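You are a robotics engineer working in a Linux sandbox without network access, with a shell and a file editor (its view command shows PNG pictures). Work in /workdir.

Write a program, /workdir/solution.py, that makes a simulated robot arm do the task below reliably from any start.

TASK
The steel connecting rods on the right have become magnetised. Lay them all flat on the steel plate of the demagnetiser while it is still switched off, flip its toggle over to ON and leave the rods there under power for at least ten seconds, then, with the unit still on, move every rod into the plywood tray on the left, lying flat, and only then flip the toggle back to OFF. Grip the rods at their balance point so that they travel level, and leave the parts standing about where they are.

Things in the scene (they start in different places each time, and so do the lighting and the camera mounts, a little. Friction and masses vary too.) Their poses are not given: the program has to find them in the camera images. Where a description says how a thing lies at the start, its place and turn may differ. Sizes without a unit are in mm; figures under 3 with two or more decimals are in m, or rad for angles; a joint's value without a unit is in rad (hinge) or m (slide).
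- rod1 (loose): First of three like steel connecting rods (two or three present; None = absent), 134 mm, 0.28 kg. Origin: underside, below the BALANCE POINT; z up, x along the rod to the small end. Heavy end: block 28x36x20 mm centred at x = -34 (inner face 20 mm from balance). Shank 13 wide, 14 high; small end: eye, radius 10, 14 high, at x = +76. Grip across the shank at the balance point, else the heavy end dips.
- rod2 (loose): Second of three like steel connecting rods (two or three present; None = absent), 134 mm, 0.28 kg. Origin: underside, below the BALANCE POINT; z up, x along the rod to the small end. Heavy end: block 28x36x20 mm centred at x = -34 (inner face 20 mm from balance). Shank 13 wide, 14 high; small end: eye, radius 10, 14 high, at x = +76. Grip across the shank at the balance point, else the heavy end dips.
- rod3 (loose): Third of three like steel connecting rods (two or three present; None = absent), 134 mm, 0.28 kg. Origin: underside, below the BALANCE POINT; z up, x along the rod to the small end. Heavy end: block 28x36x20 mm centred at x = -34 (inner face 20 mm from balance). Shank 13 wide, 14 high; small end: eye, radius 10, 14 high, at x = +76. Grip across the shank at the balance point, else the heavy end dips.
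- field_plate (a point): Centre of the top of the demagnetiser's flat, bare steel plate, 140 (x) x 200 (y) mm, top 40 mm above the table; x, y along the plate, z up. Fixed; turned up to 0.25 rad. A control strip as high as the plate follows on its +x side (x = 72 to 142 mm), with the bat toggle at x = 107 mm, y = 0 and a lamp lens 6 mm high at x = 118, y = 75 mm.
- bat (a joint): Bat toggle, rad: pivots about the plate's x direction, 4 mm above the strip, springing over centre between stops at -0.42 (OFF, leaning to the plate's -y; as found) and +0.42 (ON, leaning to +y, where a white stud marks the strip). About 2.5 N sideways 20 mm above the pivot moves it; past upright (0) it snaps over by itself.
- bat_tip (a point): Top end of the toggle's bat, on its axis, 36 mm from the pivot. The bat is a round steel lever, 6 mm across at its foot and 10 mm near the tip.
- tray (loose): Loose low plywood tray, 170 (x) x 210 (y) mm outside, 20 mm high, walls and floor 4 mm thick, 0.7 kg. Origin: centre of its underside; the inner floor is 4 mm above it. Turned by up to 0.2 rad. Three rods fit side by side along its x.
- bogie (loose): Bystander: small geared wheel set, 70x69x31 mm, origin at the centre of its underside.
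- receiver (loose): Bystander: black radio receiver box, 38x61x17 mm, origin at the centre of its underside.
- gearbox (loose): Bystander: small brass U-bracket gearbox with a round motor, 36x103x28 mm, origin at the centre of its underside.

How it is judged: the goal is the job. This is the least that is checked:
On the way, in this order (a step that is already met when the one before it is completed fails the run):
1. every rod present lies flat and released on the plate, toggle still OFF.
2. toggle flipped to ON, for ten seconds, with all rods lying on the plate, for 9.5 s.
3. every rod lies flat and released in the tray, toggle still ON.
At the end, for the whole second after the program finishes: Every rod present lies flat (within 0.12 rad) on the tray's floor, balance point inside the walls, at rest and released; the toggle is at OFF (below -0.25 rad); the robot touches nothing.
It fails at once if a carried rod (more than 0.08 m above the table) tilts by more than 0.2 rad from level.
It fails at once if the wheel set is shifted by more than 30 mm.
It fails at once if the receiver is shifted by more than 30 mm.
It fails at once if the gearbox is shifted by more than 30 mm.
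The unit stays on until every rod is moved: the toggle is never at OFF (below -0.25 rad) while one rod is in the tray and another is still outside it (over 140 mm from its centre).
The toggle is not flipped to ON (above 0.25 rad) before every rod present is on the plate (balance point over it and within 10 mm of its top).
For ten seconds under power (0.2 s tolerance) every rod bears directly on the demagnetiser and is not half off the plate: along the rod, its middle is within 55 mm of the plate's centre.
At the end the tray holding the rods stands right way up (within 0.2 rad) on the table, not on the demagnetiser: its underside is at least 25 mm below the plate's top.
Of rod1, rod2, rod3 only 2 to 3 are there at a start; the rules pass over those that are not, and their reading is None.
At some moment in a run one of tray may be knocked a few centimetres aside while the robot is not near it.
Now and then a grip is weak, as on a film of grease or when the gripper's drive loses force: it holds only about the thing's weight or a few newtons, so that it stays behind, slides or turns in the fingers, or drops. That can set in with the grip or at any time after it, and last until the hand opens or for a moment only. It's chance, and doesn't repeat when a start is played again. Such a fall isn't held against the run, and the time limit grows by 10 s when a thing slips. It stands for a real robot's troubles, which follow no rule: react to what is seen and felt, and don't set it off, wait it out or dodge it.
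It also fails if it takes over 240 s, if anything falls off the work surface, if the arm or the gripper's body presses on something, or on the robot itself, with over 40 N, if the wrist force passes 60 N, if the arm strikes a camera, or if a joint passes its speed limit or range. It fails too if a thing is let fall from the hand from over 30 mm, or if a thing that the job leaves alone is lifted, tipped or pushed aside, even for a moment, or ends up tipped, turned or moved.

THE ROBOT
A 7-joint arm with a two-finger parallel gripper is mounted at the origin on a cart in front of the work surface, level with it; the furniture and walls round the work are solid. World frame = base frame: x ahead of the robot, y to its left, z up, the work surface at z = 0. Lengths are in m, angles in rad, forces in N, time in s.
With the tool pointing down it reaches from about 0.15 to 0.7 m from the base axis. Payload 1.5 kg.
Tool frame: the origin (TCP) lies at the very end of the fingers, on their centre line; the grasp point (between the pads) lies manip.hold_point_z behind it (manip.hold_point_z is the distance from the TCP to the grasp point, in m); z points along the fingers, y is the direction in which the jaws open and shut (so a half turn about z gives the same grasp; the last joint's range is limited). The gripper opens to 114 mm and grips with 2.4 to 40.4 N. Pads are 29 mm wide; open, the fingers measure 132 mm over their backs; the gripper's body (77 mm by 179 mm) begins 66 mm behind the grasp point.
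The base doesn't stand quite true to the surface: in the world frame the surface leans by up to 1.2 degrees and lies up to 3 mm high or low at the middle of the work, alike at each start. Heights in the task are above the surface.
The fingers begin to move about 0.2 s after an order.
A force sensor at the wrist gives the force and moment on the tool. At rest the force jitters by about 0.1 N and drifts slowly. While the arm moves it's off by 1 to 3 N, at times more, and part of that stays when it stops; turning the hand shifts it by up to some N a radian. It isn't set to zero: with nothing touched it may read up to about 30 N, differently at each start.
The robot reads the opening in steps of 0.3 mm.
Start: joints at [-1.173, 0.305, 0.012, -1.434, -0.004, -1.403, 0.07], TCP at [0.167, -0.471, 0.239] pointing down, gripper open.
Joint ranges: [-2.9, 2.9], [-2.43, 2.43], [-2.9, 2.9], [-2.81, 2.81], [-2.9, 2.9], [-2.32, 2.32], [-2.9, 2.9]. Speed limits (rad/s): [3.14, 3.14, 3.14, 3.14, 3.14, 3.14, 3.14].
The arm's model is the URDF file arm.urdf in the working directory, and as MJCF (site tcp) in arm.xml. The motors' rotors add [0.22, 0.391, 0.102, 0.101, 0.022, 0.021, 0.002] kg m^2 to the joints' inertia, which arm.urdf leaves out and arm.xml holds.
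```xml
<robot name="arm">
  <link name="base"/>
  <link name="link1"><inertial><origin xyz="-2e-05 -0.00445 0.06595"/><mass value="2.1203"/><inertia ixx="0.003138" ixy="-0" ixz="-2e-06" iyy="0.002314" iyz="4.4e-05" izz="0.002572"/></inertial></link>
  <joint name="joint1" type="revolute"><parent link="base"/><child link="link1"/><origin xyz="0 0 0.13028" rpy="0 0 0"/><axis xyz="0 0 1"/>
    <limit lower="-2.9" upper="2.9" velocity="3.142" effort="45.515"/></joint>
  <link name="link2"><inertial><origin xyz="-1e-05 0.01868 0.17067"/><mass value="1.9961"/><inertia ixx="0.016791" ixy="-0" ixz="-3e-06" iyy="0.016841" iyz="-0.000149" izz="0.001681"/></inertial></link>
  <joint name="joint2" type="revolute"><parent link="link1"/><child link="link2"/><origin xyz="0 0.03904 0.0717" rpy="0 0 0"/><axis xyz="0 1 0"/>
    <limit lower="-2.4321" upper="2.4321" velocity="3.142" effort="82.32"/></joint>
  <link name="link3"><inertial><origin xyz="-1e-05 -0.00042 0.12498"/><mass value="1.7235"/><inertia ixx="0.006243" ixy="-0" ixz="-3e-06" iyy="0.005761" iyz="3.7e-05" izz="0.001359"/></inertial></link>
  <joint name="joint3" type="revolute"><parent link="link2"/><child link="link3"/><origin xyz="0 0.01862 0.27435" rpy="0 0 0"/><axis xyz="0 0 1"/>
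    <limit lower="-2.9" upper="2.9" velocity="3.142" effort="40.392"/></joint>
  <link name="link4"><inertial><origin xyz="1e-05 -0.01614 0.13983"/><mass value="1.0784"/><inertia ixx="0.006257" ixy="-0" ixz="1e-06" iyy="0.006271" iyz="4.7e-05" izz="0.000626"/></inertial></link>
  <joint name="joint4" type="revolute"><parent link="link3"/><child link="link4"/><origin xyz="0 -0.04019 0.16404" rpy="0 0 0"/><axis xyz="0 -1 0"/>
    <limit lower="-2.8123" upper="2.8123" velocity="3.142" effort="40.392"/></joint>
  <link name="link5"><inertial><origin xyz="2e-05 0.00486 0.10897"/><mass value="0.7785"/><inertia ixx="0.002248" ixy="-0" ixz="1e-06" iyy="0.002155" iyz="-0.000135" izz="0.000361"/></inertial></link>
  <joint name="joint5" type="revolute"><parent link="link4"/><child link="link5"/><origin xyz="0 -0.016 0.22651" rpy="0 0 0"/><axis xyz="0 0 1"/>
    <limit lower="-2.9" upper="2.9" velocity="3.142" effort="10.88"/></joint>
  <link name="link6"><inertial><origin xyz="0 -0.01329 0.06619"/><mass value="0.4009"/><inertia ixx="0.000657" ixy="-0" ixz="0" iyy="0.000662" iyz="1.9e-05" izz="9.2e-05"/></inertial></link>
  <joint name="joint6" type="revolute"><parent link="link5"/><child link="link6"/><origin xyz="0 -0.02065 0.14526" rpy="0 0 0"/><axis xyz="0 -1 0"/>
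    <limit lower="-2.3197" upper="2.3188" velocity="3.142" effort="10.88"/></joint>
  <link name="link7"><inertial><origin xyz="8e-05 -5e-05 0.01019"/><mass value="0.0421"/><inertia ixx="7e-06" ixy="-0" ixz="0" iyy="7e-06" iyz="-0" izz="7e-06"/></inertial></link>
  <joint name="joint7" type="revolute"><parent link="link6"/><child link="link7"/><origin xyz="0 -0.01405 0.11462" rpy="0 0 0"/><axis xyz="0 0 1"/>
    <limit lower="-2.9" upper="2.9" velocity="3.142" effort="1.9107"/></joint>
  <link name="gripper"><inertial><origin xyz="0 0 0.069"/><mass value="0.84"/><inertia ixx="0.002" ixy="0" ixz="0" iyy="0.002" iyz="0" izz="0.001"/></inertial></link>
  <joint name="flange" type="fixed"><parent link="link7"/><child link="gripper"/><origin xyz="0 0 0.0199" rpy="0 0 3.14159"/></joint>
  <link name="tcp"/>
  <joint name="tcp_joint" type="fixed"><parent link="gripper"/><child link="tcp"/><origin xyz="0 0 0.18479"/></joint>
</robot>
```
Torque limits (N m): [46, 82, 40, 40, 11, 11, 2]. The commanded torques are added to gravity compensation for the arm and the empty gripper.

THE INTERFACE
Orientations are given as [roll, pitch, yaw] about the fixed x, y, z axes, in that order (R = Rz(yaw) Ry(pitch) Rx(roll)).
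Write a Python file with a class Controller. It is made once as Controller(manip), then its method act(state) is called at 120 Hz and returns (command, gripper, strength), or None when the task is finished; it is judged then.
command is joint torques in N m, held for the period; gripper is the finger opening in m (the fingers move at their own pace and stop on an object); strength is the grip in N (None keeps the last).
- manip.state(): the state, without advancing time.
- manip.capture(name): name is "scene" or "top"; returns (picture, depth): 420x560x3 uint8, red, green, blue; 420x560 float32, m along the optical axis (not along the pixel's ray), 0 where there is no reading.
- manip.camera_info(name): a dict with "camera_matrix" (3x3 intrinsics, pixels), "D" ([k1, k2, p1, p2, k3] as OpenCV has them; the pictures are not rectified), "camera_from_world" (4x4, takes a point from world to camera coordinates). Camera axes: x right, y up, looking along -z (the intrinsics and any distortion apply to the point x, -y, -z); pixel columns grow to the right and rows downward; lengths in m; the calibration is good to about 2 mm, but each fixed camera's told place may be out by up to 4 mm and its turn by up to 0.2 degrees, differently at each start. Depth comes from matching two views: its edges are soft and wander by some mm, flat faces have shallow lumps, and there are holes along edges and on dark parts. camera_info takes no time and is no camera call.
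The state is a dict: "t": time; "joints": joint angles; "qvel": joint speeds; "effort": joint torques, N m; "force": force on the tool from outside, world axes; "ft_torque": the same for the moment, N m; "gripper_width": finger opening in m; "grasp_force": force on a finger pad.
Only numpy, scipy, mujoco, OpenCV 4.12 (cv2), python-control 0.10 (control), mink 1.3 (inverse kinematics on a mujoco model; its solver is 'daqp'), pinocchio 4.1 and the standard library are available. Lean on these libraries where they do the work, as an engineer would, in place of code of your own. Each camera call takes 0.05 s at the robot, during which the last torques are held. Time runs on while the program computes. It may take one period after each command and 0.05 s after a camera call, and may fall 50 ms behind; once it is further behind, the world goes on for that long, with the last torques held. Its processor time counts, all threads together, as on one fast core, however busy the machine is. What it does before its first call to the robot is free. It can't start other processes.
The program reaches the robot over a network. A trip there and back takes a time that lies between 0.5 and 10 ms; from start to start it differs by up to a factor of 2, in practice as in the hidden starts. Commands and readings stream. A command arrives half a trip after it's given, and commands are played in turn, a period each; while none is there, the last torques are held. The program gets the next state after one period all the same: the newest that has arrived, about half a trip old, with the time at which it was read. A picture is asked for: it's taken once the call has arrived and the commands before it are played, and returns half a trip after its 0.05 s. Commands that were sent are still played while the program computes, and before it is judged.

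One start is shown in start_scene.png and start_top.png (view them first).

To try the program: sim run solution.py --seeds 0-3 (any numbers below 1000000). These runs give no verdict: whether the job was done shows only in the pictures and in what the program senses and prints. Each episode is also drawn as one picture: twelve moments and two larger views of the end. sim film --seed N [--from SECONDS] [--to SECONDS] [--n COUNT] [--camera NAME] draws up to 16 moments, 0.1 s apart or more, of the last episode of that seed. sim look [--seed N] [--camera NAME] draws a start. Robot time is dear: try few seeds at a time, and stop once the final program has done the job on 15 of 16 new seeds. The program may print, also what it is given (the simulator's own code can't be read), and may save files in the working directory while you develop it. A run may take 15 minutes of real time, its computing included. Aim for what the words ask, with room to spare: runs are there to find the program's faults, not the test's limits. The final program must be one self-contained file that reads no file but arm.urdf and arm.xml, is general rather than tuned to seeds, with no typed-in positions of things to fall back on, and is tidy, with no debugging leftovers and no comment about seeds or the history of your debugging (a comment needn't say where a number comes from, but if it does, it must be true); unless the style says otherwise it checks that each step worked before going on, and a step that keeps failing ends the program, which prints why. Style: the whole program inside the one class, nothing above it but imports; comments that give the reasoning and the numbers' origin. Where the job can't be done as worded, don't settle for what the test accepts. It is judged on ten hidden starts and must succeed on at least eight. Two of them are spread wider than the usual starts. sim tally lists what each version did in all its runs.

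```bash
cd /workdir; ls -la; cat arm.xml; sim --help; nproc
```

View /workdir/start_scene.png

View /workdir/start_top.png

```text
total 760
drwxr-xr-x  3 agent agent   4096 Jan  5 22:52 .
drwxr-xr-x 23 root  root    4096 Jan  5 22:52 ..
-rw-r--r--  1 agent agent   3461 Jan  1  1970 arm.urdf
-rw-r--r--  1 agent agent   2403 Jan  1  1970 arm.xml
drwxr-xr-x  2 agent agent   4096 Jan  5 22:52 pics
-rw-r--r--  1 agent agent 367281 Jan  1  1970 start_scene.png
-rw-r--r--  1 agent agent 387161 Jan  1  1970 start_top.png
<mujoco model="arm">
  <compiler angle="radian" eulerseq="XYZ"/>
  <worldbody>
    <body name="link1" pos="0 0 0.13028" euler="0 0 0">
      <joint name="joint1" axis="0 0 1" range="-2.9 2.9" armature="0.22"/>
      <inertial pos="-2e-05 -0.00445 0.06595" mass="2.1203" fullinertia="0.003138 0.002314 0.002572 -0 -2e-06 4.4e-05"/>
      <body name="link2" pos="0 0.03904 0.0717" euler="0 0 0">
        <joint name="joint2" axis="0 1 0" range="-2.4321 2.4321" armature="0.391"/>
        <inertial pos="-1e-05 0.01868 0.17067" mass="1.9961" fullinertia="0.016791 0.016841 0.001681 -0 -3e-06 -0.000149"/>
        <body name="link3" pos="0 0.01862 0.27435" euler="0 0 0">
          <joint name="joint3" axis="0 0 1" range="-2.9 2.9" armature="0.102"/>
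          <inertial pos="-1e-05 -0.00042 0.12498" mass="1.7235" fullinertia="0.006243 0.005761 0.001359 -0 -3e-06 3.7e-05"/>
          <body name="link4" pos="0 -0.04019 0.16404" euler="0 0 0">
            <joint name="joint4" axis="0 -1 0" range="-2.8123 2.8123" armature="0.101"/>
            <inertial pos="1e-05 -0.01614 0.13983" mass="1.0784" fullinertia="0.006257 0.006271 0.000626 -0 1e-06 4.7e-05"/>
            <body name="link5" pos="0 -0.016 0.22651" euler="0 0 0">
              <joint name="joint5" axis="0 0 1" range="-2.9 2.9" armature="0.0219"/>
              <inertial pos="2e-05 0.00486 0.10897" mass="0.7785" fullinertia="0.002248 0.002155 0.000361 -0 1e-06 -0.000135"/>
              <body name="link6" pos="0 -0.02065 0.14526" euler="0 0 0">
                <joint name="joint6" axis="0 -1 0" range="-2.3197 2.3188" armature="0.0215"/>
                <inertial pos="0 -0.01329 0.06619" mass="0.4009" fullinertia="0.000657 0.000662 9.2e-05 -0 0 1.9e-05"/>
                <body name="link7" pos="0 -0.01405 0.11462" euler="0 0 0">
                  <joint name="joint7" axis="0 0 1" range="-2.9 2.9" armature="0.00223"/>
                  <inertial pos="8e-05 -5e-05 0.01019" mass="0.0421" fullinertia="7e-06 7e-06 7e-06 -0 0 -0"/>
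                  <body name="gripper" pos="0 0 0.0199" euler="0 0 3.14159">
                    <inertial pos="0 0 0.069" mass="0.84" diaginertia="0.002 0.002 0.001"/>
                    <site name="tcp" pos="0 0 0.18479"/>
                  </body>
                </body>
              </body>
            </body>
          </body>
        </body>
      </body>
    </body>
  </worldbody>
</mujoco>usage: sim [-h] {run,look,film,tally} ...

positional arguments:
  {run,look,film,tally}

options:
  -h, --help            show this help message and exit
4
```

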